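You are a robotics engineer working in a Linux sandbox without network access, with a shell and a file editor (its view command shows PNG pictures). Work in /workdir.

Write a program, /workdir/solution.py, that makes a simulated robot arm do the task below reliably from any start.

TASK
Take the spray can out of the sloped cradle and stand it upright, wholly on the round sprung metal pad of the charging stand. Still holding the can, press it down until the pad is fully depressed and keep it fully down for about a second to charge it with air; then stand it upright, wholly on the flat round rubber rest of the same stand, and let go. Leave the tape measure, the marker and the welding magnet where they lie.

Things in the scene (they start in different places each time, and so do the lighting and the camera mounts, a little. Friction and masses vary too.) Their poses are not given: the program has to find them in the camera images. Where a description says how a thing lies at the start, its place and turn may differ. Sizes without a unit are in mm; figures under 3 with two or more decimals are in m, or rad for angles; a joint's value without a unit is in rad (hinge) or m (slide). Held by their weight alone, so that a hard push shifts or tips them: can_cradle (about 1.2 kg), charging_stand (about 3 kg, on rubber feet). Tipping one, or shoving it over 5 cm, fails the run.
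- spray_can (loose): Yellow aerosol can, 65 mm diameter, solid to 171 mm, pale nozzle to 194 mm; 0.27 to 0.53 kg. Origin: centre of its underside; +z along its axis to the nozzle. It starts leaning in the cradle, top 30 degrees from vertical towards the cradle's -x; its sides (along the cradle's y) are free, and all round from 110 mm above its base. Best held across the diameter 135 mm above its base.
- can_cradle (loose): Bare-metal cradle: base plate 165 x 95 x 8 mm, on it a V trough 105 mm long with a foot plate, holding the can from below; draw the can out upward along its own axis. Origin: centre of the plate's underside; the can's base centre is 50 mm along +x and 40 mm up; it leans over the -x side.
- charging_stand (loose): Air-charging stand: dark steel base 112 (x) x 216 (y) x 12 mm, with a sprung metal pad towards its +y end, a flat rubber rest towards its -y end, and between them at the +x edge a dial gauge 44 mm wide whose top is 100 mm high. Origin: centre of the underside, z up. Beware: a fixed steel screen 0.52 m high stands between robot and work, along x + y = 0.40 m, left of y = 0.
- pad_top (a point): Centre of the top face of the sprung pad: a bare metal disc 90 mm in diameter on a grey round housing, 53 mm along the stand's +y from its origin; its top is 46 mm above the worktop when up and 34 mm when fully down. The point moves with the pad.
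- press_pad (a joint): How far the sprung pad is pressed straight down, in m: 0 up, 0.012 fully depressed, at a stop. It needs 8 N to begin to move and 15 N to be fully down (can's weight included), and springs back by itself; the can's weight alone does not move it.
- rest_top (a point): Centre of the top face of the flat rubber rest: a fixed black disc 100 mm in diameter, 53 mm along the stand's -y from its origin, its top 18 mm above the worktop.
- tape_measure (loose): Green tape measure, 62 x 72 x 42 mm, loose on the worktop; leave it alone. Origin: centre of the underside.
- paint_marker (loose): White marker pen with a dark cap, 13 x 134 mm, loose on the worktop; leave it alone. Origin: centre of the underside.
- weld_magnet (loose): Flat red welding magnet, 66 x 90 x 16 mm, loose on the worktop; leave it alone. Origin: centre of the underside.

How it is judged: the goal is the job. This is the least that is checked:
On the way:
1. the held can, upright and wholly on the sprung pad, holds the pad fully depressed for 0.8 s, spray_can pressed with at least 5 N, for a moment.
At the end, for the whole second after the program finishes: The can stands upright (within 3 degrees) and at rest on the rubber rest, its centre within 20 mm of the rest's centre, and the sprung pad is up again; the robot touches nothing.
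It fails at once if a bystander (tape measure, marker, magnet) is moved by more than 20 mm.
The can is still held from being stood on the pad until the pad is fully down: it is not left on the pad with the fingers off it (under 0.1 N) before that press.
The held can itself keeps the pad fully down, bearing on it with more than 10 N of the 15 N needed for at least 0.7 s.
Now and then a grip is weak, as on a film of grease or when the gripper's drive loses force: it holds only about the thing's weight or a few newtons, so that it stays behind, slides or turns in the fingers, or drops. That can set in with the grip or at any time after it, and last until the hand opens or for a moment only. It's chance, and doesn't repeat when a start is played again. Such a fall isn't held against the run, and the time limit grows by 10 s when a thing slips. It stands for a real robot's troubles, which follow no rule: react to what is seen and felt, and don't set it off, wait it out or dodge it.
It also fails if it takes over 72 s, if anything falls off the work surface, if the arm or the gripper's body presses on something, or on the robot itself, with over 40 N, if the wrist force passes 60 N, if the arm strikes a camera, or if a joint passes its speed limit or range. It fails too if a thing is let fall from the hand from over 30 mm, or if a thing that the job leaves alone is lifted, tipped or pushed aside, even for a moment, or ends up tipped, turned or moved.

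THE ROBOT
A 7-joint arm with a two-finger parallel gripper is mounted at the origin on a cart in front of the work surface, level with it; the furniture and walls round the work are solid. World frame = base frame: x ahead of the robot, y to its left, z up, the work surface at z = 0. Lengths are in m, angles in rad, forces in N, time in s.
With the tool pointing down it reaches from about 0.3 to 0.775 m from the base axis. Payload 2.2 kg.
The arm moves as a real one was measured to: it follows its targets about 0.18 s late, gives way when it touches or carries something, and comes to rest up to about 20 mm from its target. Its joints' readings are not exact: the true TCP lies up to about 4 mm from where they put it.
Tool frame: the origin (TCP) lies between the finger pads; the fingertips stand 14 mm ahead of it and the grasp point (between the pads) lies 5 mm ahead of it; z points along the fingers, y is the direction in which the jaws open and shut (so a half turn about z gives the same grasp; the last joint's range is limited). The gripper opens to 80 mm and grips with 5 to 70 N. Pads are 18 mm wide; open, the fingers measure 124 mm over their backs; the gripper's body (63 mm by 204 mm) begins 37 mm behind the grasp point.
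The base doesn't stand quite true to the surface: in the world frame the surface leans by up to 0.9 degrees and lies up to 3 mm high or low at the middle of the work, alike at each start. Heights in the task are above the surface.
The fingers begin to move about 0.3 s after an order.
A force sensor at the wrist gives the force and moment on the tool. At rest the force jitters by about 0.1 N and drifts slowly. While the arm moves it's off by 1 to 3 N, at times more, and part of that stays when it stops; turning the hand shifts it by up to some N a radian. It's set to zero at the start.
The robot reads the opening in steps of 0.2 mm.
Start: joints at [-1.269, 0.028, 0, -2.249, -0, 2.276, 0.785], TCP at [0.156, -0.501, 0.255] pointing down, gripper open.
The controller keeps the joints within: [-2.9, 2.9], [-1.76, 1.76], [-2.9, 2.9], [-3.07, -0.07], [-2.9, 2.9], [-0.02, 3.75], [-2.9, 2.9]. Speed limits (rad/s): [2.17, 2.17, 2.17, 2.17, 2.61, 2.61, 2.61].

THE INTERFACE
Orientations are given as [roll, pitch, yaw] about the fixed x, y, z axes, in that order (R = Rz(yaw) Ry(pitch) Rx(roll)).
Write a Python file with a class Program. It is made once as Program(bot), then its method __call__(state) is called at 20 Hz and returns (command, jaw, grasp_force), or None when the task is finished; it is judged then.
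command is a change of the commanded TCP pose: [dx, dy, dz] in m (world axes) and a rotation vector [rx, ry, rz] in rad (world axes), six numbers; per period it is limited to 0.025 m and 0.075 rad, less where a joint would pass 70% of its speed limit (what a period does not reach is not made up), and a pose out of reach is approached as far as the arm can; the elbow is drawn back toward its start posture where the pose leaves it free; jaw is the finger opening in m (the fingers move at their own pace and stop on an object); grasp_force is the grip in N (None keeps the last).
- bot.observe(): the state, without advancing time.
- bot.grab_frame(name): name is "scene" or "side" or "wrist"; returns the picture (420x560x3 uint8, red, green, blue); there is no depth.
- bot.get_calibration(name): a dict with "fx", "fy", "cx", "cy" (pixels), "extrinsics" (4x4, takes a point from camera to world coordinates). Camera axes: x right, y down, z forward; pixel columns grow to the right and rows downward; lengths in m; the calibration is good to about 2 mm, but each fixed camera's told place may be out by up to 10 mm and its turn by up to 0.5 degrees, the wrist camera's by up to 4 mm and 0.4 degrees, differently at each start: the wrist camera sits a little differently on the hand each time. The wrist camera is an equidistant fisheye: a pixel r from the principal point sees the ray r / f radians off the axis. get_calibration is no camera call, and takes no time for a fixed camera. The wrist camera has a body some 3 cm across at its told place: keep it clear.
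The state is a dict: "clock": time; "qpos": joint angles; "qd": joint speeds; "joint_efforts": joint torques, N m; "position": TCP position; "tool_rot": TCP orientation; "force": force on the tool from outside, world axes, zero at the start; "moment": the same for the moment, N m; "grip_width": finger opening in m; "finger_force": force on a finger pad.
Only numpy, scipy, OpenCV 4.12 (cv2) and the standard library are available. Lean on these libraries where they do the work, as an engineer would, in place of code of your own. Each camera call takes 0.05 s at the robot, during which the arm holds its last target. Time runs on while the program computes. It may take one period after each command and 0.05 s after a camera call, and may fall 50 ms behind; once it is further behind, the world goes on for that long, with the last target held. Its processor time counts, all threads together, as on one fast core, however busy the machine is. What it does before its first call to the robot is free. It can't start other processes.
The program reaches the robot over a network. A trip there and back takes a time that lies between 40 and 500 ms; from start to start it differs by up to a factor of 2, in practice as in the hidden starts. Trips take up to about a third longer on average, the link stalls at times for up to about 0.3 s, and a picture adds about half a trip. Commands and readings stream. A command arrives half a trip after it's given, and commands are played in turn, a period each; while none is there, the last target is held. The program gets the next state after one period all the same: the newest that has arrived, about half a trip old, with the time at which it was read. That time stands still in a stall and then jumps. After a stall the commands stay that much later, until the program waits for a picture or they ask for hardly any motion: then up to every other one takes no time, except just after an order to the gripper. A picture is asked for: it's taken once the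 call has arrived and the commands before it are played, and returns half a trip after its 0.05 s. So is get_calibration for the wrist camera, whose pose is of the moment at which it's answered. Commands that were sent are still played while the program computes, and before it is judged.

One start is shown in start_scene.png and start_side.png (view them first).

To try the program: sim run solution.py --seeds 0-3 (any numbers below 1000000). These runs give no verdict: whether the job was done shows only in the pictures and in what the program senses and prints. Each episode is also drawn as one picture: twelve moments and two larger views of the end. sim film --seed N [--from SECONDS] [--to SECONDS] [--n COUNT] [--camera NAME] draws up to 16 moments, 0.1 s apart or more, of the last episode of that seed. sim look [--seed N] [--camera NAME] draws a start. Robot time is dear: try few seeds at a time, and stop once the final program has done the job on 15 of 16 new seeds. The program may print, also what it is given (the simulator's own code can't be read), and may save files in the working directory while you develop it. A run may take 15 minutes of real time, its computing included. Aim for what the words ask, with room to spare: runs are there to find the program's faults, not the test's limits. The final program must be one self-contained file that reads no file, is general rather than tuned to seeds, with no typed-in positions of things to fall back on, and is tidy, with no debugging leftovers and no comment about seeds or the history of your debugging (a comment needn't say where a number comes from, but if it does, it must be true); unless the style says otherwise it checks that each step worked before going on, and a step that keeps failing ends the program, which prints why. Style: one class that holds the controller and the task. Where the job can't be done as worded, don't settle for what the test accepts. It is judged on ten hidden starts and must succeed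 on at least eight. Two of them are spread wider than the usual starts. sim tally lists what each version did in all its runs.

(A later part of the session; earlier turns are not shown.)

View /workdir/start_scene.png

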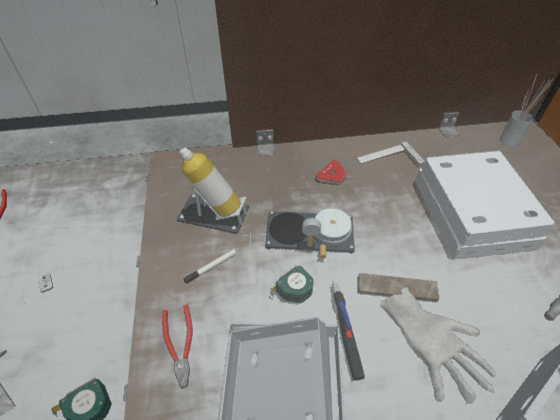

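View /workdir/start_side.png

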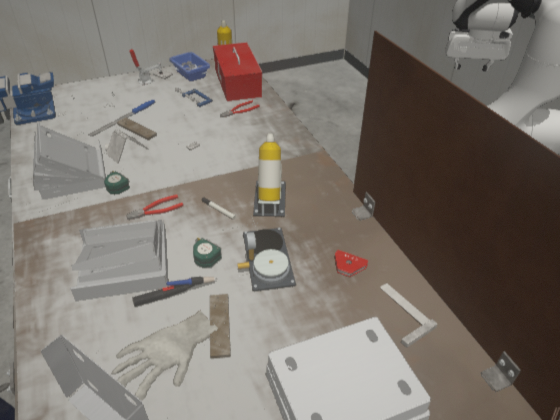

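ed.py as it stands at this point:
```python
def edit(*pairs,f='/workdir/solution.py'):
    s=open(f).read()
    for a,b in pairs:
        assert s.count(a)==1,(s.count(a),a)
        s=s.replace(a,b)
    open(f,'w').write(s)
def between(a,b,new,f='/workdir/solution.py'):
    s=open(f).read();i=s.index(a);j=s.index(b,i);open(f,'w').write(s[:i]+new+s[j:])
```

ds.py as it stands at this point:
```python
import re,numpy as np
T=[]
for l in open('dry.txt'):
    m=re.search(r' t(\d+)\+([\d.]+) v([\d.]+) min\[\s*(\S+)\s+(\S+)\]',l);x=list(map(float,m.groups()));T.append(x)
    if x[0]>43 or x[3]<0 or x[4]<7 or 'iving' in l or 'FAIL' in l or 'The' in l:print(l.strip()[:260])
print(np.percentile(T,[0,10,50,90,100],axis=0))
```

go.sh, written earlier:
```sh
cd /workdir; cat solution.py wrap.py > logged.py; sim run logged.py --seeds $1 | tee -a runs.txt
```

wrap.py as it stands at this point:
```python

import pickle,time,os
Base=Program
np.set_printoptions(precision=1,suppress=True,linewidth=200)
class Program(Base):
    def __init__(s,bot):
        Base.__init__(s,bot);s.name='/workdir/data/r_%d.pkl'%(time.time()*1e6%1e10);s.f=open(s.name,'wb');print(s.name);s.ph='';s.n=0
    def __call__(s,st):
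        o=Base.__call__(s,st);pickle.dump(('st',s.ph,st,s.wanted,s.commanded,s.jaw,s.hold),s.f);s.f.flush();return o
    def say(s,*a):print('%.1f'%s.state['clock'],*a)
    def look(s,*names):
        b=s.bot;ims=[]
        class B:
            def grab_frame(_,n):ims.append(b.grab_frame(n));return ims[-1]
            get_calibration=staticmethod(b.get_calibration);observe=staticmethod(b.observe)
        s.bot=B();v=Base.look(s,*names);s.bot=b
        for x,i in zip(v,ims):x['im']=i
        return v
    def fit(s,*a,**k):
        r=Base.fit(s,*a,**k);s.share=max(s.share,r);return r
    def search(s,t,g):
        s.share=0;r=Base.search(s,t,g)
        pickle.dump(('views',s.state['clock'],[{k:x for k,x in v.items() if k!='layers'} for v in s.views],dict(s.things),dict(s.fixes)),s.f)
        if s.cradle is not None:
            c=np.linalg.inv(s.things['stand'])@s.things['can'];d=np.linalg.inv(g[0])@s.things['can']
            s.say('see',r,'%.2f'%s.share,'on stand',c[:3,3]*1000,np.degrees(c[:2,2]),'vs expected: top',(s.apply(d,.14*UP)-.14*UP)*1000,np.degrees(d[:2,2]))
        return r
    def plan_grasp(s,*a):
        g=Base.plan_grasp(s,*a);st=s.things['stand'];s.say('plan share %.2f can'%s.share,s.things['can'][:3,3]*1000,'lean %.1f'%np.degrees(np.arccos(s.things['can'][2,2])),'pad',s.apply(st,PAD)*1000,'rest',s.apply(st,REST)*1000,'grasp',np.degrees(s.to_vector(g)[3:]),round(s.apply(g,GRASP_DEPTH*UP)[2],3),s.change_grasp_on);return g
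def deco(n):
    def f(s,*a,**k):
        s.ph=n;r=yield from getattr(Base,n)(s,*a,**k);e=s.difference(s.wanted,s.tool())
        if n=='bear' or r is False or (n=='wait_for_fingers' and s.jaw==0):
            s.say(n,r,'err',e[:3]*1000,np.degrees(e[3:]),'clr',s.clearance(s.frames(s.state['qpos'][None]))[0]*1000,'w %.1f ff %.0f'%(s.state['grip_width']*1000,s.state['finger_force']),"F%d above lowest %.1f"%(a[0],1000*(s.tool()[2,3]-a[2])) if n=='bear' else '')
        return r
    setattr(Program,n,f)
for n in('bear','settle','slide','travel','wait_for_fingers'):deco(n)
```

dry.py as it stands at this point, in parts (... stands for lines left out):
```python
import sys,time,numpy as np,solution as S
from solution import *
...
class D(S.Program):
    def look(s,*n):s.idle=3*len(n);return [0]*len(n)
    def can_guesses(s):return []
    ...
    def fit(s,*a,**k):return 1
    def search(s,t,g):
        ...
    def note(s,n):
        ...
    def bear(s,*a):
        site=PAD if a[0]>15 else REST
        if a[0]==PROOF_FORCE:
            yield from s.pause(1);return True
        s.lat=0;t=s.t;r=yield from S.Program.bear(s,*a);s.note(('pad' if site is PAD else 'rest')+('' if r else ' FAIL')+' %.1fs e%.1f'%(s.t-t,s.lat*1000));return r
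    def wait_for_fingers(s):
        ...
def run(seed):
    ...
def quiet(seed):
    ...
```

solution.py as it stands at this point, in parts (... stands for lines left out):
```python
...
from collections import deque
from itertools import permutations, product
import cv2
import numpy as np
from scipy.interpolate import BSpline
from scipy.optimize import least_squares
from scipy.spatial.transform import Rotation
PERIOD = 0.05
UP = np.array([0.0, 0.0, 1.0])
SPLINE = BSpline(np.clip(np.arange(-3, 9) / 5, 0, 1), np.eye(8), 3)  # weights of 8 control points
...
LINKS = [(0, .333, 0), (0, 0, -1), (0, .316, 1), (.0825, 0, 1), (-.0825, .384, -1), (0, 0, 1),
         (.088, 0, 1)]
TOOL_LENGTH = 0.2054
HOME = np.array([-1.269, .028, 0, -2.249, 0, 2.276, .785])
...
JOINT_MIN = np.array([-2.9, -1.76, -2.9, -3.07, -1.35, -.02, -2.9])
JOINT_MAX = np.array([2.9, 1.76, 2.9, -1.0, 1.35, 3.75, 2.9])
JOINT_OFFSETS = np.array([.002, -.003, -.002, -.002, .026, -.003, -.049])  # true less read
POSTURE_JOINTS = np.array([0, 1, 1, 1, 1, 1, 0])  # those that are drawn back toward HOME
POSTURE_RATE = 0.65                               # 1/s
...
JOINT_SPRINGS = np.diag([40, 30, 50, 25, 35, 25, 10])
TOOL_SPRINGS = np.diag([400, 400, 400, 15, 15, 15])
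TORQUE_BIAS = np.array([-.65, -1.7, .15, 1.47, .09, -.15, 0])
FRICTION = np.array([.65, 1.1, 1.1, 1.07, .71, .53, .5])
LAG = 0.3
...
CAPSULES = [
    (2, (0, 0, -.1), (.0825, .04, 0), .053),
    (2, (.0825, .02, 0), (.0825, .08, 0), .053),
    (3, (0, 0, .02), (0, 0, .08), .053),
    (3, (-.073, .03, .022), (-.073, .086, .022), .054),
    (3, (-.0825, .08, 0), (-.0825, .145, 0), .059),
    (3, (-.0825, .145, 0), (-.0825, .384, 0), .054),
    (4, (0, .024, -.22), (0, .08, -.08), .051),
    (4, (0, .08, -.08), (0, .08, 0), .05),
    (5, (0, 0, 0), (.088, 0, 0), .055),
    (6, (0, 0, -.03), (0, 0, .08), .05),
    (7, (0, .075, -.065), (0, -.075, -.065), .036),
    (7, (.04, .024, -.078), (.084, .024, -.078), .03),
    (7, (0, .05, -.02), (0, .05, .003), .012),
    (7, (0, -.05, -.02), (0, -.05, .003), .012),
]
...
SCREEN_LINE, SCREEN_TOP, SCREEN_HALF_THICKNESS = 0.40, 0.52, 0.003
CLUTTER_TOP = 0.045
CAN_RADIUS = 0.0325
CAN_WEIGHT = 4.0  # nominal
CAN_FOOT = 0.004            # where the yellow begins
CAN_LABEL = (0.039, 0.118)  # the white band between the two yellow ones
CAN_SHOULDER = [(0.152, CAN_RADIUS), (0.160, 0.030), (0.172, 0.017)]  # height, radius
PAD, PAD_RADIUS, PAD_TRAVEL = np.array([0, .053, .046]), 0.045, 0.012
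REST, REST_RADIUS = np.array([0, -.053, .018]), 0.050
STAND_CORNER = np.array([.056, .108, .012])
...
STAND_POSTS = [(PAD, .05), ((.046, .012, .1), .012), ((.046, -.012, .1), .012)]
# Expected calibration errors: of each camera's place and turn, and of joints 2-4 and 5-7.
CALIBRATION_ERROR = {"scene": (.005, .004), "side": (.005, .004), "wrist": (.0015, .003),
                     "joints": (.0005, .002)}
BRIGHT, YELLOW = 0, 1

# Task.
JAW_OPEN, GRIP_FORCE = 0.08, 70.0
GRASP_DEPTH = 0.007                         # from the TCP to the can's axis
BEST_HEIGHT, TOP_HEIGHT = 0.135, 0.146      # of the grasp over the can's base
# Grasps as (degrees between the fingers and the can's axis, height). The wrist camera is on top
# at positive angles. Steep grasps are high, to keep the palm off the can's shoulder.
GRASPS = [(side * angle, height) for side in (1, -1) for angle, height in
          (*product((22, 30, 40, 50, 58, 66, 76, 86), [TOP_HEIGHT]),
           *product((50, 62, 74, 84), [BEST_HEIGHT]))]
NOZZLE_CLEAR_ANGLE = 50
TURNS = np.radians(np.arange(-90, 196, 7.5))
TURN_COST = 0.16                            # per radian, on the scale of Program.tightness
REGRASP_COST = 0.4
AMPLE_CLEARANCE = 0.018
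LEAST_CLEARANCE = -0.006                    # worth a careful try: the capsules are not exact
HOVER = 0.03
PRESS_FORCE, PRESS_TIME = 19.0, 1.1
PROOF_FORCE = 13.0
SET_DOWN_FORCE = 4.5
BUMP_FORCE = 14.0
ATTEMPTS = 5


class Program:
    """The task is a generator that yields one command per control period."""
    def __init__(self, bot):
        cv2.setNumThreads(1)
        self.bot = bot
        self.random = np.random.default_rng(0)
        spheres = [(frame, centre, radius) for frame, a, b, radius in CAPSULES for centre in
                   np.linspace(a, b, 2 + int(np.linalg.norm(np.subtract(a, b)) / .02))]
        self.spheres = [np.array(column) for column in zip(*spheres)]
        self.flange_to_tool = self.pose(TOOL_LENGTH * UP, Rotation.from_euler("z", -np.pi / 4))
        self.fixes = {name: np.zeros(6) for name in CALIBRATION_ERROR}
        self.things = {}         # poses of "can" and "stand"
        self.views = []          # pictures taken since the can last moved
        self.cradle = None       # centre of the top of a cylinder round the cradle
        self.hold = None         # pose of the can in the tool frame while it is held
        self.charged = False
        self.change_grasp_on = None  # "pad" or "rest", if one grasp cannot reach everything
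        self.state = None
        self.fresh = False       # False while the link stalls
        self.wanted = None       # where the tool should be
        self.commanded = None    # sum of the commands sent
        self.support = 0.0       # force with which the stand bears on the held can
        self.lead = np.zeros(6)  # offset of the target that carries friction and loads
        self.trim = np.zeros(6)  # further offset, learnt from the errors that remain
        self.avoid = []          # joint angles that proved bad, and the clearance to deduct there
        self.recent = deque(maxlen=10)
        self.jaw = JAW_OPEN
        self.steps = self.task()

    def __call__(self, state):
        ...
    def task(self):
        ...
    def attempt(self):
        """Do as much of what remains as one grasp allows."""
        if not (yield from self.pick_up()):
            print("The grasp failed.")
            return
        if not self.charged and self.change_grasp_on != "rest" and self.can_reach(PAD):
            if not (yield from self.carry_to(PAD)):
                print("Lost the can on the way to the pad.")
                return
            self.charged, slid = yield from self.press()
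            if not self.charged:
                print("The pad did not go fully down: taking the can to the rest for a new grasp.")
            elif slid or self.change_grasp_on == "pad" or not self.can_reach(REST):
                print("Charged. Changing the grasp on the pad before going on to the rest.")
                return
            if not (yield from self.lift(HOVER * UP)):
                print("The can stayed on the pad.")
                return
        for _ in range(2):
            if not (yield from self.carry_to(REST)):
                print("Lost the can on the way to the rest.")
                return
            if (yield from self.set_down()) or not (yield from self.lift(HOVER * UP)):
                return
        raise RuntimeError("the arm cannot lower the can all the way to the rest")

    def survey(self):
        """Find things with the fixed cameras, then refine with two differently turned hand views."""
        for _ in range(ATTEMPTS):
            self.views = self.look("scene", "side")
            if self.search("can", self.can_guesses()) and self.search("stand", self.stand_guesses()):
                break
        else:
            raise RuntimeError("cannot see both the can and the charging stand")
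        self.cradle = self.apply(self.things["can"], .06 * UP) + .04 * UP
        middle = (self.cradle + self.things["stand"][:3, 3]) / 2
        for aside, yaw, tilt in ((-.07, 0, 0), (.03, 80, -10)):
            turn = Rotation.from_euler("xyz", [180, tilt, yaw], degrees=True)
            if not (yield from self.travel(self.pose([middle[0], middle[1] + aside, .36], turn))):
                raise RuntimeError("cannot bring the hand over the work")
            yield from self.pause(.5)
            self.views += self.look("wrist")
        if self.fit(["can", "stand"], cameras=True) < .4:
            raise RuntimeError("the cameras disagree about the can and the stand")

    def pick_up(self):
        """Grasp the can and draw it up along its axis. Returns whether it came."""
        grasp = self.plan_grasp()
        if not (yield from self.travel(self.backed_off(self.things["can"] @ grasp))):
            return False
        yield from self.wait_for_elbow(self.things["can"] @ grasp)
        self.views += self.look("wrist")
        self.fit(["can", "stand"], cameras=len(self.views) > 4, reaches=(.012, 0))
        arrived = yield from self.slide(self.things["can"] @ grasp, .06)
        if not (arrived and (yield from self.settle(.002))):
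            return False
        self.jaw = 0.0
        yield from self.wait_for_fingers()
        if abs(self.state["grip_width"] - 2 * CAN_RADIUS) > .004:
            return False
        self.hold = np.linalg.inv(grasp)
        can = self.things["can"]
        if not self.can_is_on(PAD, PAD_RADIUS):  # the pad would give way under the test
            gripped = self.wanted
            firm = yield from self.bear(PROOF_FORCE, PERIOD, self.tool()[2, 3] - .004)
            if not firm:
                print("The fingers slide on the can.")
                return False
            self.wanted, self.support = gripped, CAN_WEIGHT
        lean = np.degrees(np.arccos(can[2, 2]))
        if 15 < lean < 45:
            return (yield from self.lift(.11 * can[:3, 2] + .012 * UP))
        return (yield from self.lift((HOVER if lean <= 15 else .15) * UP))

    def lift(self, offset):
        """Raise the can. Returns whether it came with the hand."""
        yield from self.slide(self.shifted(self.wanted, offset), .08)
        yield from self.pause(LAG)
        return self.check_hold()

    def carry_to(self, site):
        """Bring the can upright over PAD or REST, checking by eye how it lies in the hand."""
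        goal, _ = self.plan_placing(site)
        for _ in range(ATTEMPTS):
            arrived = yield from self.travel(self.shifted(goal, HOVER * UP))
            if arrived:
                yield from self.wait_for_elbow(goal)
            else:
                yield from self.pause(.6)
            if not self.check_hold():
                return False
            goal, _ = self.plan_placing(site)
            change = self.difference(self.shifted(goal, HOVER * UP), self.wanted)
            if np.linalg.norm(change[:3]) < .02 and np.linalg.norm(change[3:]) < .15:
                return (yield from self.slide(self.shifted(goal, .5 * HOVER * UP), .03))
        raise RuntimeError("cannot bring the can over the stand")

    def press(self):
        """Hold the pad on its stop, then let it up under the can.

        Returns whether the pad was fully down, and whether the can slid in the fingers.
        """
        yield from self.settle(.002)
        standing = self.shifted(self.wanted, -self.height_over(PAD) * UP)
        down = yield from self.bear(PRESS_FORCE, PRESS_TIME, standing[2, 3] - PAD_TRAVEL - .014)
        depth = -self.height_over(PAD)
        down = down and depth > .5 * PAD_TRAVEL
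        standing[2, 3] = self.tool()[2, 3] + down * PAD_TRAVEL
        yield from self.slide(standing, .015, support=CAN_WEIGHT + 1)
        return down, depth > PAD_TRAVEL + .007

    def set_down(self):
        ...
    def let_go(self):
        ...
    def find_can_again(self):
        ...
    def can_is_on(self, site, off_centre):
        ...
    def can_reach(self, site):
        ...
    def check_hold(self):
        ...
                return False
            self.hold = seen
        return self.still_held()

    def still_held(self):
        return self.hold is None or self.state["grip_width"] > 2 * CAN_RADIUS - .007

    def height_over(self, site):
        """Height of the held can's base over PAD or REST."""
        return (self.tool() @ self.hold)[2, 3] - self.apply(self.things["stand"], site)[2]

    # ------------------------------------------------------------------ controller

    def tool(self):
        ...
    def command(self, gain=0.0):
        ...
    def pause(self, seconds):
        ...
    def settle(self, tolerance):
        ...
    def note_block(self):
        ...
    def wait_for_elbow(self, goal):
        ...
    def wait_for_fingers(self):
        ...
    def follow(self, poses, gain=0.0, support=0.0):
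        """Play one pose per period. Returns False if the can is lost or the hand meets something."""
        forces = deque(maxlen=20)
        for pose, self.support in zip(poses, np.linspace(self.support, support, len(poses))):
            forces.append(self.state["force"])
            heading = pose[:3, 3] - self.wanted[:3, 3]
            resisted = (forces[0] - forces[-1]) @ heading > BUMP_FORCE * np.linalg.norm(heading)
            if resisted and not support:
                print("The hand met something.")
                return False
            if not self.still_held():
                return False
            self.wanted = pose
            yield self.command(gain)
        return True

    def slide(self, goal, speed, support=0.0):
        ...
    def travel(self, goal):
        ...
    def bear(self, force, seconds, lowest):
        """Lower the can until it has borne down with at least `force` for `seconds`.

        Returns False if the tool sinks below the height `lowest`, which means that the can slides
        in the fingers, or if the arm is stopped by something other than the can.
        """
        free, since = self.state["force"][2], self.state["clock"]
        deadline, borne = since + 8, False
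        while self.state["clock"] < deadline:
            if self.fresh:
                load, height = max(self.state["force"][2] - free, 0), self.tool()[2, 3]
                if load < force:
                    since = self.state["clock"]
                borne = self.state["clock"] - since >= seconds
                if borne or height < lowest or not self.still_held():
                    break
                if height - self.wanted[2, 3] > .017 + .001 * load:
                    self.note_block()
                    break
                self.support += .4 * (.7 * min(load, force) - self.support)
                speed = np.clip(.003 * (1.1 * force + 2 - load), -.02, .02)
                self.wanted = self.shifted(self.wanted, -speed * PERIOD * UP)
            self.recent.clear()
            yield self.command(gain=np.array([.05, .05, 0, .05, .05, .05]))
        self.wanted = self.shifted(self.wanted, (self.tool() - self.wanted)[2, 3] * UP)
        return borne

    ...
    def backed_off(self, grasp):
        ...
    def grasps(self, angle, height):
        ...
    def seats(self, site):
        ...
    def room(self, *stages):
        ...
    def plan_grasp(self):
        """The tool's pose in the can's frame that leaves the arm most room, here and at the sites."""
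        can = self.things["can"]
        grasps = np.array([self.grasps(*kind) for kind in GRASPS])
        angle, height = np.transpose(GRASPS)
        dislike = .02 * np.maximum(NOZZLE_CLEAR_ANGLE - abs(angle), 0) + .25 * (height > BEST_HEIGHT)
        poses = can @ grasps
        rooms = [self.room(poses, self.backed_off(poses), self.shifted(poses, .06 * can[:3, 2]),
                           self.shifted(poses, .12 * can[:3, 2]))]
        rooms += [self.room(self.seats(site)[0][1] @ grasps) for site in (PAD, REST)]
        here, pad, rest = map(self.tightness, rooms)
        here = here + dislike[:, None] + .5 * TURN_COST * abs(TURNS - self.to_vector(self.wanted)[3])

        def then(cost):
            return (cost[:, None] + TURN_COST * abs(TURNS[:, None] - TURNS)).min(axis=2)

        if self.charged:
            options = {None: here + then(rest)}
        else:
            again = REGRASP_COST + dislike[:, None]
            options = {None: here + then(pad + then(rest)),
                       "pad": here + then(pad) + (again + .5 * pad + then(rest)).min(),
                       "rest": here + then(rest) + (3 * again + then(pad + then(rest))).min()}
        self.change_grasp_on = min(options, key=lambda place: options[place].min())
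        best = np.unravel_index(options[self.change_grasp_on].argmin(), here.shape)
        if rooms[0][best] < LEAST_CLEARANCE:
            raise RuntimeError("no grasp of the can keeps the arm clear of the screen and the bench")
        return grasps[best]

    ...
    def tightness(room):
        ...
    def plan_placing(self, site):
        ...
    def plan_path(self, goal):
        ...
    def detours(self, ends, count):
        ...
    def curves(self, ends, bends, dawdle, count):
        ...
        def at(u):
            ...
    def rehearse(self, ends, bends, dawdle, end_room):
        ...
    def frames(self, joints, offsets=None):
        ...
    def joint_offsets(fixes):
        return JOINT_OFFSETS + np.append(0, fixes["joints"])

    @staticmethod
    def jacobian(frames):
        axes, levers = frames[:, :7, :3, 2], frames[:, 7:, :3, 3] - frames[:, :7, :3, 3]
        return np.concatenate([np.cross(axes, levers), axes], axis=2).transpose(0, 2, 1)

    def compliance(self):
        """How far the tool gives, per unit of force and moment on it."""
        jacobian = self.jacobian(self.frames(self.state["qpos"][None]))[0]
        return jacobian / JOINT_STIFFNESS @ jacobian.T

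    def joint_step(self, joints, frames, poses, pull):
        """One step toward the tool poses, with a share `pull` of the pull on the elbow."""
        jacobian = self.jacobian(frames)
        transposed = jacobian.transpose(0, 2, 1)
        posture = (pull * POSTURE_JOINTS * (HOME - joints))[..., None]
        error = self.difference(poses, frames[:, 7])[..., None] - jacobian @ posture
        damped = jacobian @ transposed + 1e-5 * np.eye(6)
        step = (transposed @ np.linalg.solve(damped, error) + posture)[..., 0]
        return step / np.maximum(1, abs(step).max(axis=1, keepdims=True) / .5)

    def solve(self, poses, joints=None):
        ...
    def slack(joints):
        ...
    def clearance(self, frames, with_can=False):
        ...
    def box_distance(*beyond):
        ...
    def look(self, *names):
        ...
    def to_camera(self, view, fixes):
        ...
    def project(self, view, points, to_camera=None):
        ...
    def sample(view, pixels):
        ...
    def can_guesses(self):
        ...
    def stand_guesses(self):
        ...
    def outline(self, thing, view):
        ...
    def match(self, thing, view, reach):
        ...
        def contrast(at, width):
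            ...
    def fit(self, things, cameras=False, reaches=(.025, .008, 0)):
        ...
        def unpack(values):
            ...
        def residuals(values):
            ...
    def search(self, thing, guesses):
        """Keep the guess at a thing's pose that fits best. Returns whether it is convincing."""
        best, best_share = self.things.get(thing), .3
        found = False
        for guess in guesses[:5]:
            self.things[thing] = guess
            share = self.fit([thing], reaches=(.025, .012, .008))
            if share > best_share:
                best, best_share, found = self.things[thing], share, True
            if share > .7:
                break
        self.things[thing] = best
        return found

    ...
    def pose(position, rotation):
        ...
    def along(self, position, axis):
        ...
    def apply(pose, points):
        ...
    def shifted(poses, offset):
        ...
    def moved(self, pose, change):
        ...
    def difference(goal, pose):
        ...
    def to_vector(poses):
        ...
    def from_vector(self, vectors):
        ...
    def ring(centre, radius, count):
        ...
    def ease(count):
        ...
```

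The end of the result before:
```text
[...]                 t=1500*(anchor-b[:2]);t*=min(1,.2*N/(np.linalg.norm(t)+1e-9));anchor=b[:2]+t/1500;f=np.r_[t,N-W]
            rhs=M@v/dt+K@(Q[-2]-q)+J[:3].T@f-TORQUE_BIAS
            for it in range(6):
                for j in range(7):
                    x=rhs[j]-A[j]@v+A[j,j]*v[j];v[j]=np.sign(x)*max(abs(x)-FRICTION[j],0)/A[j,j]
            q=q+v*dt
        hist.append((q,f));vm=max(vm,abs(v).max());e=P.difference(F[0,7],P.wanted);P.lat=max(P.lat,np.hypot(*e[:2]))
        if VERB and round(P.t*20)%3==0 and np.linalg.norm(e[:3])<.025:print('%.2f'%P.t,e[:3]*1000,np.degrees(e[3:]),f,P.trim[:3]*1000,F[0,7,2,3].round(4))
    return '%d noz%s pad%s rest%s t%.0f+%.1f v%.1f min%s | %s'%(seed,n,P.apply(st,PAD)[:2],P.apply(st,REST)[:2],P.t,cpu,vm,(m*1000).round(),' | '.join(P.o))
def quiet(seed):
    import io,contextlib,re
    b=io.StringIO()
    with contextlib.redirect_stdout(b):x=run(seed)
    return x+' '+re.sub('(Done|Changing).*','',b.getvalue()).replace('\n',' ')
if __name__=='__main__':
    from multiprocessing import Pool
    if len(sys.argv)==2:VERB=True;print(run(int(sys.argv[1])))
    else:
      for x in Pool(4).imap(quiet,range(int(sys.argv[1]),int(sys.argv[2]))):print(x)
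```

```bash
cd /workdir; export OMP_NUM_THREADS=1 OPENBLAS_NUM_THREADS=1; cp solution.py v4.py; cat > e5.py <<'E'
from ed import *
edit(("PROOF_FORCE = 13.0\n",""),
("GRASP_DEPTH = 0.007 ","GRASP_DEPTH = 0.008 "),
("product((50, 62, 74, 84), [BEST_HEIGHT])","product((74, 84), [BEST_HEIGHT])"),
("> .017 + .001 * load","> .021 + .001 * load"),
("""        self.recent = deque(maxlen=10)
""","""        self.blocked = np.zeros(len(GRASPS))  # how often the hand has not got to each grasp
        self.recent = deque(maxlen=10)
"""),
("""        grasp = self.plan_grasp()
""","""        kind, grasp = self.plan_grasp()
"""),
("        return grasps[best]\n","        return best[0], grasps[best]\n"),
('''"""The tool's pose in the can's frame that leaves the arm most room, here and at the sites."""''',
 '''"""The grasp that leaves the arm most room, here and at the sites.

        Returns its index in GRASPS and the tool's pose in the can's frame.
        """'''),
("here = here + dislike[:, None] + .5 * TURN_COST * abs(TURNS - self.to_vector(self.wanted)[3])",
 "here += (dislike + self.blocked)[:, None]\n        here += .5 * TURN_COST * abs(TURNS - self.to_vector(self.wanted)[3])"),
("""        standing = self.shifted(self.wanted, -self.height_over(PAD) * UP)
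        down = yield from self.bear(PRESS_FORCE, PRESS_TIME, standing[2, 3] - PAD_TRAVEL - .014)
""","""        lowest = self.tool()[2, 3] - self.height_over(PAD) - PAD_TRAVEL - .014
        down = yield from self.bear(PRESS_FORCE, PRESS_TIME, lowest)
"""),
("""        standing[2, 3] = self.tool()[2, 3] + down * PAD_TRAVEL
""","""        standing = self.shifted(self.wanted, down * PAD_TRAVEL * UP)
"""),
("""            resisted = (forces[0] - forces[-1]) @ heading > BUMP_FORCE * np.linalg.norm(heading)
            if resisted and not support:
""","""            before, now = -np.array([forces[0], forces[-1]]) @ heading  # force against the motion
            if min(now - before, 2 * now) > BUMP_FORCE * np.linalg.norm(heading) and not support:
"""),
)
between("    def compliance(self):","    def joint_step(","")
between("        if not (arrived and (yield from self.settle(.002))):","    def carry_to(",'''        if not (arrived and (yield from self.settle(.002))):
            self.blocked[kind] += 1
            return False
        self.jaw = 0.0
        yield from self.wait_for_fingers()
        if (abs(self.state["grip_width"] - 2 * CAN_RADIUS) > .004
                or self.state["finger_force"] < .7 * GRIP_FORCE):
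            return False
        self.hold, self.support = np.linalg.inv(grasp), CAN_WEIGHT
        axis = self.things["can"][:3, 2]
        lean = np.degrees(np.arccos(axis[2]))
        if 15 < lean < 45:
            return (yield from self.lift(DRAW * axis + .012 * UP))
        return (yield from self.lift((HOVER if lean <= 15 else .15) * UP))

    def lift(self, offset):
        """Raise the can. Returns whether it came all the way; if not, it is put back."""
        start = self.tool() @ self.hold
        arrived = yield from self.slide(self.shifted(self.wanted, offset), .08)
        yield from self.pause(LAG)
        gripped = self.hold
        if not self.check_hold():
            return False
        can = self.tool() @ self.hold
        slip = np.linalg.inv(gripped) @ self.hold
        swung_free = slip[2, 2] < np.cos(np.radians(8))
        if arrived and (swung_free or slip[2, 3] > -.012):
            return True
        yield from self.slide(self.shifted(self.wanted, (start - can)[:3, 3]), .06)
        yield from self.pause(LAG)
        return False

''')
edit(("HOVER = 0.03\n","DRAW = 0.115                                # along the can's axis, to clear the trough\nHOVER = 0.03\n"))
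edit(("g=Base.plan_grasp(s,*a);","k,g=Base.plan_grasp(s,*a);"),("s.change_grasp_on);return g","s.change_grasp_on);return k,g"),f='wrap.py')
edit(("        if a[0]==PROOF_FORCE:\n            yield from s.pause(1);return True\n",""),f='dry.py')
E
python3 e5.py; grep -n "see True" runs.txt | awk '{print $5}' | sort | head -8 | xargs;  python3 dry.py 0 40 > dry.txt; python3 ds.py
```

```text
0.26 0.38 0.67 0.70 0.70 0.71 0.71 0.72
8 noz[0.5  0.33] pad[0.58 0.24] rest[0.61 0.14] t36+1.3 v1.2 min[-1.  8.] | grasp 50 e0.4 y114 c16 | pad 3.6s e1.4 y127 c6 | grasp 30 e0.5 y112 c13 | rest 1.4s e1.2 y97 c-1 Charged.
13 noz[0.59 0.17] pad[0.51 0.46] rest[0.6 0.4] t38+1.4 v1.4 min[-3. 20.] | grasp 50 e0.4 y98 c4 | pad 3.6s e1.9 y172 c7 | grasp -22 e0.4 y7 c12 | rest 1.4s e1.6 y29 c0 Charged.
16 noz[0.52 0.29] pad[0.62 0.19] rest[0.62 0.08] t37+1.5 v1.3 min[8. 1.] | grasp 76 e1.2 y118 c9 | pad 3.5s e1.5 y-74 c20 | rest 1.4s e2.0 y-75 c65
[[31.    1.1   1.2  -3.    1.  ]
 [33.    1.2   1.2   1.   10.  ]
 [36.    1.5   1.25  5.   15.  ]
 [41.    1.6   1.4  10.   20.  ]
 [43.    1.9   1.4  11.   21.  ]]
```

```bash
cd /workdir; export OMP_NUM_THREADS=1 OPENBLAS_NUM_THREADS=1; cat > e6.py <<'E'
from ed import *
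between('        if (abs(self.state["grip_width"] - 2 * CAN_RADIUS) > .004',"    def carry_to(",'''        if abs(self.state["grip_width"] - 2 * CAN_RADIUS) > .004 or not self.grip_is_firm():
            return False
        self.hold, self.support = np.linalg.inv(grasp), CAN_WEIGHT
        if 15 < np.degrees(np.arccos(self.things["can"][2, 2])) < 45:
            return (yield from self.draw_out())
        return (yield from self.lift_off(HOVER * UP))

    def draw_out(self):
        """Draw the can along its axis until it is seen to be clear of the cradle's trough."""
        seat = self.things["can"]
        axis = seat[:3, 2]
        if not (yield from self.lift_off(HOVER * (axis + .1 * UP))):
            return False
        for _ in range(ATTEMPTS):
            to_go = DRAW - (self.tool() @ self.hold - seat)[:3, 3] @ axis
            if to_go < .01:
                return True
            if not (yield from self.shift_can(to_go * (axis + .1 * UP))):
                return False
        raise RuntimeError("cannot draw the can out of the cradle")

    def lift_off(self, offset):
        """Raise the can a little. Returns whether the grip holds; if not, the can is put back."""
        start, gripped = self.tool() @ self.hold, self.apply(self.hold, BEST_HEIGHT * UP)
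        if not (yield from self.shift_can(offset)):
            return False
        slip = np.linalg.norm(self.apply(self.hold, BEST_HEIGHT * UP) - gripped)
        if slip < SLIP and self.grip_is_firm():
            return True
        back = (start - self.tool() @ self.hold)[:3, 3]
        yield from self.slide(self.shifted(self.wanted, back), .04, support=CAN_WEIGHT)
        yield from self.pause(LAG)
        return False

    def shift_can(self, offset):
        """Move the held can in a straight line. Returns whether it came with the hand."""
        yield from self.slide(self.shifted(self.wanted, offset), .08)
        yield from self.pause(LAG)
        return self.check_hold()

''')
between("        if not self.charged and self.change_grasp_on != \"rest\"","        for _ in range(2):",'''        if not self.charged and self.change_grasp_on != "rest" and self.can_reach(PAD):
            if not (yield from self.charge()):
                return
''')
edit(("    def survey(self):",'''    def charge(self):
        """Press the can on the pad. Returns whether it is then in the hand, to go to the rest.

        The can may not be let go on the pad until it is charged, so until then a grip that has
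        become weak is renewed on the rest.
        """
        if not (yield from self.carry_to(PAD)):
            print("Lost the can on the way to the pad.")
            return False
        if not self.grip_is_firm():
            print("The grip is too weak to press: taking the can to the rest for a new grasp.")
            return True
        self.charged, slid = yield from self.press()
        if not self.charged:
            print("The pad did not go fully down: taking the can to the rest for a new grasp.")
            return (yield from self.shift_can(HOVER * UP))
        if slid or self.change_grasp_on == "pad" or not self.can_reach(REST):
            print("Charged. Changing the grasp on the pad before going on to the rest.")
            return False
        return (yield from self.lift_off(HOVER * UP))

    def survey(self):'''),
("    def height_over(",'''    def grip_is_firm(self):
        return self.state["finger_force"] > .7 * GRIP_FORCE

    def height_over('''),
("depth > PAD_TRAVEL + .007","depth > PAD_TRAVEL + SLIP"),
("HOVER = 0.03\n","HOVER = 0.03\nSLIP = 0.007                                # a shift in the hand beyond the errors of seeing\n"),
("self.things.get(thing), .3","self.things.get(thing), .45"))
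E
python3 e6.py; python3 dry.py 0 12 > dry.txt; python3 ds.py; sh go.sh 10-11
```

```text
8 noz[0.5  0.33] pad[0.58 0.24] rest[0.61 0.14] t37+1.4 v1.2 min[-1.  8.] | grasp 50 e0.4 y114 c16 | pad 3.6s e1.1 y127 c6 | grasp 30 e0.6 y112 c13 | rest 1.4s e1.0 y97 c-1 Charged.
[[34.    1.2   1.2  -1.    8.  ]
 [35.    1.3   1.2   1.2   9.1 ]
 [37.    1.45  1.25  5.   16.  ]
 [41.8   1.6   1.4   9.   18.9 ]
 [43.    1.7   1.4  10.   20.  ]]
seed 10: ran (44.11 s, 3.25 s of it while the program computed)
  peaks (forces smoothed over 0.04 s; joint_speed as a share of its limit): {'wrist_N': 20.45, 'joint_speed': 0.5}
  printed:
    /workdir/data/r_1688637277.pkl
    7.5 plan share 0.85 can [467.1 446.8  39.8] lean 30.5 pad [535.7 178.3  43.4] rest [628.7 127.9  14.3] grasp [105.  -0.  50.] 0.146 pad
    12.6 wait_for_fingers None err [ 0.5  1.9 -0.8] [-0.1 -0.1  0.4] clr [16.2 29.1] w 64.2 ff 70 
    13.9 see True 0.79 on stand [197.2 230.   70.6] [-23.1 -19. ] vs expected: top [-0.2 -1.2 -1.2] [-0.2 -0.7]
    15.8 see True 0.83 on stand [161.6 204.2 154.5] [-22.8 -19.2] vs expected: top [-0.2  0.6  1.3] [ 0.1 -0.2]
    18.1 see True 0.68 on stand [ 0.3 61.8 73.3] [-0.1 -1.6] vs expected: top [-0.2  2.9  1.8] [0.  0.2]
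    23.0 bear True err [-1.6  1.2  0. ] [ 0.6  0.5 -0.2] clr [ 6.4 51.6] w 64.2 ff 70 F19 above lowest 16.1
    Charged. Changing the grasp on the pad before going on to the rest.
    26.4 see True 0.80 on stand [ 3.5 51.5 47.6] [-1.4 -0.6] vs expected: top [ 0.4 -1.5  1.1] [ 0.2 -1.1]
    26.4 plan share 0.80 can [540.  180.3  48.8] lean 1.7 pad [537.  178.   47.3] rest [629.9 127.6  18. ] grasp [112.5   0.  -84. ] 0.135 None
    34.0 wait_for_fingers None err [ 1.1 -0.3  0.3] [0.  0.1 0. ] clr [17.8 63.2] w 64.0 ff 70 
    35.3 see True 0.78 on stand [ 2.8 41.5 75.9] [-1.3  0.6] vs expected: top [ 1.2 -1.4 -0.9] [-1.   0.5]
    37.7 see True 0.74 on stand [ -0.  -52.3  43.2] [0.6 0. ] vs expected: top [-1.1  1.1 -1.7] [0.8 0.2]
    40.2 bear True err [-1. -0.  0.] [-0.3 -0.   0. ] clr [29.8 70.1] w 64.0 ff 70 F4 above lowest 6.2
    42.7 see True 0.81 on stand [  2.8 -53.3  18.6] [-1.6 -1. ] vs expected: top [ 0.9 -2.2  1.3] [ 0.1 -1.6]
    Done: the can is charged and stands on the rest.
seed 11: ran (44.99 s, 3.35 s of it while the program computed)
  peaks (forces smoothed over 0.04 s; joint_speed as a share of its limit): {'wrist_N': 22.56, 'joint_speed': 0.51}
  printed:
    /workdir/data/r_1688607630.pkl
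    7.0 plan share 0.86 can [497.5 395.6  43.5] lean 30.8 pad [566.9 153.6  46.2] rest [565.4  47.9  17.1] grasp [97.5  0.  50. ] 0.146 pad
    12.4 wait_for_fingers None err [ 0.2  2.5 -0.9] [0.2 0.1 0.2] clr [15.8 18.2] w 64.2 ff 70 
    13.7 see True 0.82 on stand [-66.2 283.   72.4] [  2.2 -29.2] vs expected: top [ 0.1  2.  -2. ] [-0.2  0. ]
    15.7 see True 0.86 on stand [-66.1 239.9 151.7] [  2.7 -29.2] vs expected: top [-0.1 -0.3 -0.3] [ 0.1 -0.1]
    18.1 see True 0.69 on stand [-6.3 55.9 73.5] [ 1.3 -0.7] vs expected: top [-0.   0.9  0.4] [0.1 0. ]
    23.6 bear True err [-1.1  0.7  0. ] [ 0.7  0.3 -0.2] clr [ 5.2 22.6] w 64.2 ff 70 F19 above lowest 14.7
    Charged. Changing the grasp on the pad before going on to the rest.
    27.0 see True 0.82 on stand [ 1.3 54.8 47.7] [ 0.3 -0.1] vs expected: top [0.9 2.2 5. ] [0.4 0.2]
    27.0 plan share 0.82 can [569.1 155.8  50.5] lean 1.0 pad [567.8 154.   48.8] rest [566.4  48.3  19.6] grasp [105.   0. -84.] 0.135 None
    33.8 wait_for_fingers None err [ 1.1 -0.4  0.4] [0.2 0.1 0.2] clr [32.4 54.1] w 64.0 ff 70 
    35.1 see True 0.76 on stand [ 9.1 51.7 78.2] [-0.2 -0.4] vs expected: top [ 2.5 -0.9 -0.8] [-0.5 -0.1]
    38.7 see True 0.75 on stand [ -1.7 -52.7  46. ] [ 0.9 -1.4] vs expected: top [-0.7 -1.7 -1.6] [ 0.9 -1.6]
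    41.0 bear True err [-0.3 -0.6  0. ] [-0. -0. -0.] clr [77.3 47.2] w 64.0 ff 70 F4 above lowest 7.7
    43.6 see True 0.80 on stand [  2.  -55.1  17.7] [ 0.1 -1. ] vs expected: top [ 1.9 -5.1 -1. ] [ 0.1 -1. ]
    Done: the can is charged and stands on the rest.
seed 10 drawn, picture: /workdir/pics/film_35_10.png
seed 11 drawn, picture: /workdir/pics/film_35_11.png
2 run
```

```bash
cd /workdir; sim tally | tail -3; sed -n 140,315p solution.py
```

View /workdir/pics/film_35_11.png

```text
version 13, logged.py: 8 runs, on seeds 10-17; peak wrist force 23 N, highest fall 0 mm, largest shift of a thing to be left alone 312 mm
version 14, logged.py: 2 runs, on seeds 10-11; peak wrist force 23 N, highest fall 0 mm, largest shift of a thing to be left alone 1 mm
The program as it stands hasn't run.
    # ------------------------------------------------------------------ task

    def task(self):
        self.wanted = self.commanded = self.tool()
        yield from self.survey()
        for _ in range(ATTEMPTS):
            yield from self.attempt()
            yield from self.let_go()
            yield from self.find_can_again()
            if self.charged and self.can_is_on(REST, REST_RADIUS - CAN_RADIUS - .002):
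                return
        raise RuntimeError(f"the job is not done after {ATTEMPTS} grasps")

    def attempt(self):
        """Do as much of what remains as one grasp allows."""
        if not (yield from self.pick_up()):
            print("The grasp failed.")
            return
        if not self.charged and self.change_grasp_on != "rest" and self.can_reach(PAD):
            if not (yield from self.charge()):
                return
        for _ in range(2):
            if not (yield from self.carry_to(REST)):
                print("Lost the can on the way to the rest.")
                return
            if (yield from self.set_down()) or not (yield from self.lift(HOVER * UP)):
                return
        raise RuntimeError("the arm cannot lower the can all the way to the rest")

    def charge(self):
        """Press the can on the pad. Returns whether it is then in the hand, to go to the rest.

        The can may not be let go on the pad until it is charged, so until then a grip that has
        become weak is renewed on the rest.
        """
        if not (yield from self.carry_to(PAD)):
            print("Lost the can on the way to the pad.")
            return False
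        if not self.grip_is_firm():
            print("The grip is too weak to press: taking the can to the rest for a new grasp.")
            return True
        self.charged, slid = yield from self.press()
        if not self.charged:
            print("The pad did not go fully down: taking the can to the rest for a new grasp.")
            return (yield from self.shift_can(HOVER * UP))
        if slid or self.change_grasp_on == "pad" or not self.can_reach(REST):
            print("Charged. Changing the grasp on the pad before going on to the rest.")
            return False
        return (yield from self.lift_off(HOVER * UP))

    def survey(self):
        """Find things with the fixed cameras, then refine with two differently turned hand views."""
        for _ in range(ATTEMPTS):
            self.views = self.look("scene", "side")
            if self.search("can", self.can_guesses()) and self.search("stand", self.stand_guesses()):
                break
        else:
            raise RuntimeError("cannot see both the can and the charging stand")
        self.cradle = self.apply(self.things["can"], .06 * UP) + .04 * UP
        middle = (self.cradle + self.things["stand"][:3, 3]) / 2
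        for aside, yaw, tilt in ((-.07, 0, 0), (.03, 80, -10)):
            turn = Rotation.from_euler("xyz", [180, tilt, yaw], degrees=True)
            if not (yield from self.travel(self.pose([middle[0], middle[1] + aside, .36], turn))):
                raise RuntimeError("cannot bring the hand over the work")
            yield from self.pause(.5)
            self.views += self.look("wrist")
        if self.fit(["can", "stand"], cameras=True) < .4:
            raise RuntimeError("the cameras disagree about the can and the stand")

    def pick_up(self):
        """Grasp the can and draw it up along its axis. Returns whether it came."""
        kind, grasp = self.plan_grasp()
        if not (yield from self.travel(self.backed_off(self.things["can"] @ grasp))):
            return False
        yield from self.wait_for_elbow(self.things["can"] @ grasp)
        self.views += self.look("wrist")
        self.fit(["can", "stand"], cameras=len(self.views) > 4, reaches=(.012, 0))
        arrived = yield from self.slide(self.things["can"] @ grasp, .06)
        if not (arrived and (yield from self.settle(.002))):
            self.blocked[kind] += 1
            return False
        self.jaw = 0.0
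        yield from self.wait_for_fingers()
        if abs(self.state["grip_width"] - 2 * CAN_RADIUS) > .004 or not self.grip_is_firm():
            return False
        self.hold, self.support = np.linalg.inv(grasp), CAN_WEIGHT
        if 15 < np.degrees(np.arccos(self.things["can"][2, 2])) < 45:
            return (yield from self.draw_out())
        return (yield from self.lift_off(HOVER * UP))

    def draw_out(self):
        """Draw the can along its axis until it is seen to be clear of the cradle's trough."""
        seat = self.things["can"]
        axis = seat[:3, 2]
        if not (yield from self.lift_off(HOVER * (axis + .1 * UP))):
            return False
        for _ in range(ATTEMPTS):
            to_go = DRAW - (self.tool() @ self.hold - seat)[:3, 3] @ axis
            if to_go < .01:
                return True
            if not (yield from self.shift_can(to_go * (axis + .1 * UP))):
                return False
        raise RuntimeError("cannot draw the can out of the cradle")

    def lift_off(self, offset):
        """Raise the can a little. Returns whether the grip holds; if not, the can is put back."""
        start, gripped = self.tool() @ self.hold, self.apply(self.hold, BEST_HEIGHT * UP)
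        if not (yield from self.shift_can(offset)):
            return False
        slip = np.linalg.norm(self.apply(self.hold, BEST_HEIGHT * UP) - gripped)
        if slip < SLIP and self.grip_is_firm():
            return True
        back = (start - self.tool() @ self.hold)[:3, 3]
        yield from self.slide(self.shifted(self.wanted, back), .04, support=CAN_WEIGHT)
        yield from self.pause(LAG)
        return False

    def shift_can(self, offset):
        """Move the held can in a straight line. Returns whether it came with the hand."""
        yield from self.slide(self.shifted(self.wanted, offset), .08)
        yield from self.pause(LAG)
        return self.check_hold()

    def carry_to(self, site):
        """Bring the can upright over PAD or REST, checking by eye how it lies in the hand."""
        goal, _ = self.plan_placing(site)
        for _ in range(ATTEMPTS):
            arrived = yield from self.travel(self.shifted(goal, HOVER * UP))
            if arrived:
                yield from self.wait_for_elbow(goal)
            else:
                yield from self.pause(.6)
            if not self.check_hold():
                return False
            goal, _ = self.plan_placing(site)
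            change = self.difference(self.shifted(goal, HOVER * UP), self.wanted)
            if np.linalg.norm(change[:3]) < .02 and np.linalg.norm(change[3:]) < .15:
                return (yield from self.slide(self.shifted(goal, .5 * HOVER * UP), .03))
        raise RuntimeError("cannot bring the can over the stand")

    def press(self):
        """Hold the pad on its stop, then let it up under the can.

        Returns whether the pad was fully down, and whether the can slid in the fingers.
        """
        yield from self.settle(.002)
        lowest = self.tool()[2, 3] - self.height_over(PAD) - PAD_TRAVEL - .014
        down = yield from self.bear(PRESS_FORCE, PRESS_TIME, lowest)
        depth = -self.height_over(PAD)
        down = down and depth > .5 * PAD_TRAVEL
        standing = self.shifted(self.wanted, down * PAD_TRAVEL * UP)
        yield from self.slide(standing, .015, support=CAN_WEIGHT + 1)
        return down, depth > PAD_TRAVEL + SLIP

    def set_down(self):
        """Lower the can onto the rest. Returns whether it got there."""
        yield from self.settle(.002)
        standing = self.tool()[2, 3] - self.height_over(REST)
        felt = yield from self.bear(SET_DOWN_FORCE, 2 * PERIOD, standing - .007)
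        return felt or self.height_over(REST) < .003

    def let_go(self):
        if self.hold is not None:
            self.things["can"] = self.tool() @ self.hold
        if self.jaw != JAW_OPEN:
            self.jaw, self.hold, self.support = JAW_OPEN, None, 0.0
            yield from self.wait_for_fingers()
        if self.state["grip_width"] < JAW_OPEN - .005:
            raise RuntimeError("the gripper does not open")
        yield from self.slide(self.backed_off(self.wanted), .08)
        yield from self.pause(.3)

    def find_can_again(self):
        for _ in range(ATTEMPTS):
            self.views = self.look("scene", "side", "wrist")
            if self.search("can", [self.things["can"], *self.can_guesses()]):
```

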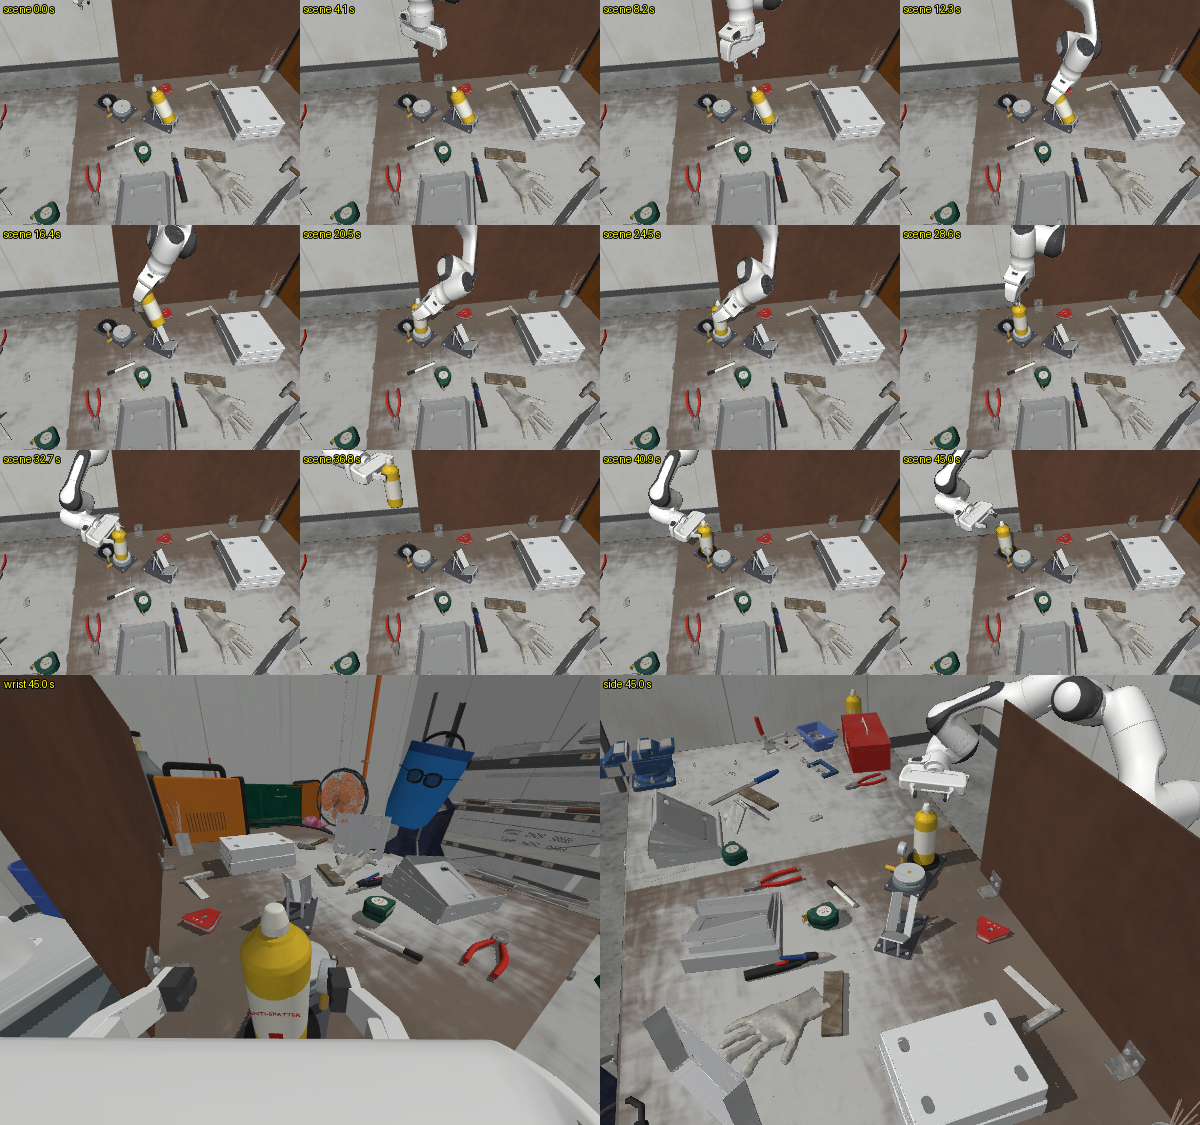

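```bash
cd /workdir; export OMP_NUM_THREADS=1 OPENBLAS_NUM_THREADS=1; python3 - <<'E'
from ed import *
edit(("self.lift(HOVER * UP)","self.shift_can(HOVER * UP)"))
E
cat > lint.py <<'E'
import re,ast
s=open('solution.py').read();t=ast.parse(s)
defs=set(re.findall(r'def (\w+)',s));st={n.attr for n in ast.walk(t) if isinstance(n,ast.Attribute) and isinstance(n.ctx,ast.Store)}
print('undefined attrs',set(re.findall(r'self\.(\w+)',s))-defs-st)
import solution
print('undefined consts',{n.id for n in ast.walk(t) if isinstance(n,ast.Name) and n.id.isupper() and not hasattr(solution,n.id)})
print('unused',[n for n in defs|st|set(re.findall(r'\b[A-Z_]{2,}\b',s)) if len(re.findall(r'\b%s\b'%n,s))<2])
print('long',[i+1 for i,l in enumerate(s.split('\n')) if len(l)>100])
E
python3 lint.py
cat > inj.py <<'E'

Logged=Program
class Program(Logged):
    weak=0
    def __call__(s,st):
        if s.weak==1 and st['finger_force']>1:st=dict(st,finger_force=70.)
        o=Logged.__call__(s,st)
        if s.weak==1 and s.jaw>0:s.weak=2
        return o if o is None or s.weak!=1 else (o[0],o[1],5.)
    def carry_to(s,site):
        if not s.weak:s.weak=1;s.say('INJECT weak grip')
        return (yield from Logged.carry_to(s,site))
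E
cat solution.py wrap.py inj.py > injected.py; sim run injected.py --seeds 15-16 | tee -a runs.txt; sim tally | tail -2
```

```text
undefined attrs set()
undefined consts set()
unused ['BORDER_REPLICATE', 'CC_STAT_AREA', 'TCP', '__call__', 'INTER_LINEAR', '__init__']
long [191, 194, 368, 430, 526, 548, 565, 591, 598, 626, 819, 903]
seed 15: ran (67.27 s, 4.27 s of it while the program computed)
  peaks (forces smoothed over 0.04 s; joint_speed as a share of its limit): {'wrist_N': 19.58, 'joint_speed': 0.5}
  printed:
    /workdir/data/r_2044138431.pkl
    7.2 plan share 0.87 can [444.4 490.9  43. ] lean 30.3 pad [581.  118.8  46.3] rest [614.   18.5  16.7] grasp [120.   0.  66.] 0.146 None
    13.7 wait_for_fingers None err [-0.1 -0.2 -0.3] [-0.1  0.1  0.1] clr [14.4 28.4] w 64.2 ff 70 
    15.0 see True 0.79 on stand [-11.2 438.7  65.5] [ -2.6 -29.1] vs expected: top [-0.3 -0.3  0.1] [-0.2 -0.3]
    16.9 see True 0.79 on stand [-21.  395.3 147.9] [ -2.3 -29. ] vs expected: top [-0.3  0.8  0.3] [-0.   0.5]
    16.9 INJECT weak grip
    25.7 see True 0.81 on stand [ 7.7 51.7 62.8] [-0.4  0. ] vs expected: top [ -1.5   2.2 -17.2] [-0.8  0.4]
    30.1 bear False err [ 0.1 -0.5  0. ] [-0.2 -0.3  0.2] clr [16.2 31.7] w 64.9 ff 70 F19 above lowest -0.0
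    The pad did not go fully down: taking the can to the rest for a new grasp.
    32.0 see True 0.88 on stand [ 2.5 46.4 69.1] [-0.7  1.9] vs expected: top [-1.8  1.2 19.1] [-0.  1.]
    34.5 see True 0.87 on stand [  0.9 -40.8  44.7] [-0.  -5.1] vs expected: top [-1.5  2.3 -1.2] [ 3.4 -5.2]
    37.8 bear True err [ 1.7 -0.7  0. ] [ 0.1 -0.5  0.1] clr [40.9 57.6] w 64.9 ff 70 F4 above lowest 7.1
    40.7 see True 0.85 on stand [ -1.5 -52.3  17.7] [0.1 1.7] vs expected: top [-0.9  3.5 -0.6] [-0.9  1.5]
    40.7 plan share 0.85 can [612.9  19.2  19. ] lean 0.8 pad [581.5 119.2  49.1] rest [614.5  18.9  19.3] grasp [-75.   0.  74.] 0.135 None
    47.4 wait_for_fingers None err [0.1 0.3 0.4] [-0.1 -0.1 -0. ] clr [76.1 23.4] w 64.2 ff 70 
    48.6 see True 0.84 on stand [ -1.6 -55.4  44.5] [0.3 1.1] vs expected: top [ 1.3 -3.  -0.2] [ 0.6 -1.1]
    51.0 see True 0.86 on stand [-3.3 50.3 69.8] [0.1 1.5] vs expected: top [-1.   2.3 -0.4] [-0.1  0.5]
    55.8 bear True err [-0.1 -0.8  0. ] [-0.8 -0.5 -0. ] clr [53.2 37.1] w 64.2 ff 70 F19 above lowest 13.0
    57.9 see True 0.86 on stand [ 4.7 45.4 75.2] [-1.   1.6] vs expected: top [ 0.8 -2.2  0.4] [-0.  -0.2]
    60.5 see True 0.81 on stand [  5.1 -54.1  45. ] [-1.1  0.7] vs expected: top [-0.6  2.7 -1.4] [ 0.1 -0.2]
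    63.5 bear True err [-0.2  1.4  0. ] [ 0.2 -0.3  0.3] clr [76.  23.8] w 64.2 ff 70 F4 above lowest 5.4
    66.0 see True 0.80 on stand [ -1.2 -56.7  17.7] [0.5 0.9] vs expected: top [ 0.3 -0.1  1.2] [-0.1  0.8]
    Done: the can is charged and stands on the rest.
seed 16: ran (72.69 s, 4.62 s of it while the program computed)
  peaks (forces smoothed over 0.04 s; joint_speed as a share of its limit): {'wrist_N': 22.4, 'joint_speed': 0.52}
  printed:
    /workdir/data/r_2044139163.pkl
    7.2 plan share 0.89 can [544.8 174.5  42.7] lean 31.3 pad [477.4 459.2  48.7] rest [570.6 409.4  19.6] grasp [ 97.5   0.  -30. ] 0.146 None
    15.1 wait_for_fingers None err [ 0.1 -0.3  0.6] [ 0.   0.4 -0.3] clr [10.8 30.5] w 64.2 ff 70 
    16.4 see True 0.94 on stand [-231.4 -154.9   69.2] [-15.9 -22.7] vs expected: top [-0.4 -0.4 -1.5] [0.5 1.9]
    18.3 see True 0.94 on stand [-258.2 -190.6  149.6] [-15.8 -22.2] vs expected: top [-0.2  0.  -0.1] [-0.1  0.4]
    18.3 INJECT weak grip
    25.0 see True 0.79 on stand [-19.7  27.5  67.2] [ 4.8 10.4] vs expected: top [ 0.4  3.4 -6.6] [  1.4 -12. ]
    27.4 see True 0.75 on stand [-15.   45.5  70.3] [3.6 3.6] vs expected: top [ 1.  -0.8 -0.4] [-3.6  2.8]
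    31.8 bear False err [-0.7 -1.6  0. ] [-0.1  0.   0. ] clr [19.  70.6] w 64.9 ff 70 F19 above lowest -0.6
    The pad did not go fully down: taking the can to the rest for a new grasp.
    33.6 see True 0.66 on stand [-1.4 51.2 63.5] [0.2 0.2] vs expected: top [-0.1  0.3 18.3] [-0.   0.1]
    37.1 see True 0.73 on stand [ -9.  -54.6  41.7] [-0.7  1.5] vs expected: top [-1.3  1.7 -1.5] [-0.2  0.4]
    40.9 bear False err [-0.4  0.5  0. ] [-0.  -0.  -0.1] clr [ 2.6 52.9] w 64.9 ff 70 F4 above lowest 7.1
    43.7 see True 0.80 on stand [ -7.1 -52.2  18.6] [-0.1  0.5] vs expected: top [ 0.8 -0.4  0.5] [-0.5  0.3]
    43.7 plan share 0.80 can [566.3 403.3  19.7] lean 0.3 pad [477.3 459.2  48.6] rest [570.3 409.3  19.1] grasp [187.5   0.   22. ] 0.146 None
    52.7 wait_for_fingers None err [-0.1 -0.1  0.4] [-0.2 -0.3 -0.1] clr [ 4.1 55.4] w 64.2 ff 70 
    54.1 see True 0.80 on stand [ -4.9 -53.5  51. ] [-0.8  0.3] vs expected: top [ 1.2 -1.   0.5] [-0.  -0.1]
    56.5 see True 0.79 on stand [ 2.4 59.6 79.8] [-0.4 -1.7] vs expected: top [0.9 0.3 2.5] [ 0.8 -0. ]
    61.3 bear True err [-2.2  0.3  0. ] [-0.2  0.5 -0. ] clr [12.7 80.7] w 64.2 ff 70 F19 above lowest 14.6
    63.4 see True 0.78 on stand [-0.4 55.7 79.4] [ 0.2 -0. ] vs expected: top [-0.3  0.   0.3] [-0.2 -0. ]
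    65.7 see True 0.79 on stand [-10.5 -44.3  43.8] [0.6 0.2] vs expected: top [-1.1  0.5 -3.4] [-0.8  0.5]
    68.8 bear True err [-1.3 -0.5  0. ] [-0.3  0.3 -0.1] clr [ 5.  55.2] w 64.2 ff 70 F4 above lowest 5.5
    71.3 see True 0.85 on stand [ -4.9 -50.   17.3] [-0.7  0.2] vs expected: top [-1.  -0.1  0.8] [-0.2 -0.2]
    Done: the can is charged and stands on the rest.
seed 15 drawn, picture: /workdir/pics/film_37_15.png
seed 16 drawn, picture: /workdir/pics/film_37_16.png
2 run
version 15, injected.py: 2 runs, on seeds 15-16; peak wrist force 22 N, highest fall 0 mm, largest shift of a thing to be left alone 1 mm
The program as it stands hasn't run.
```

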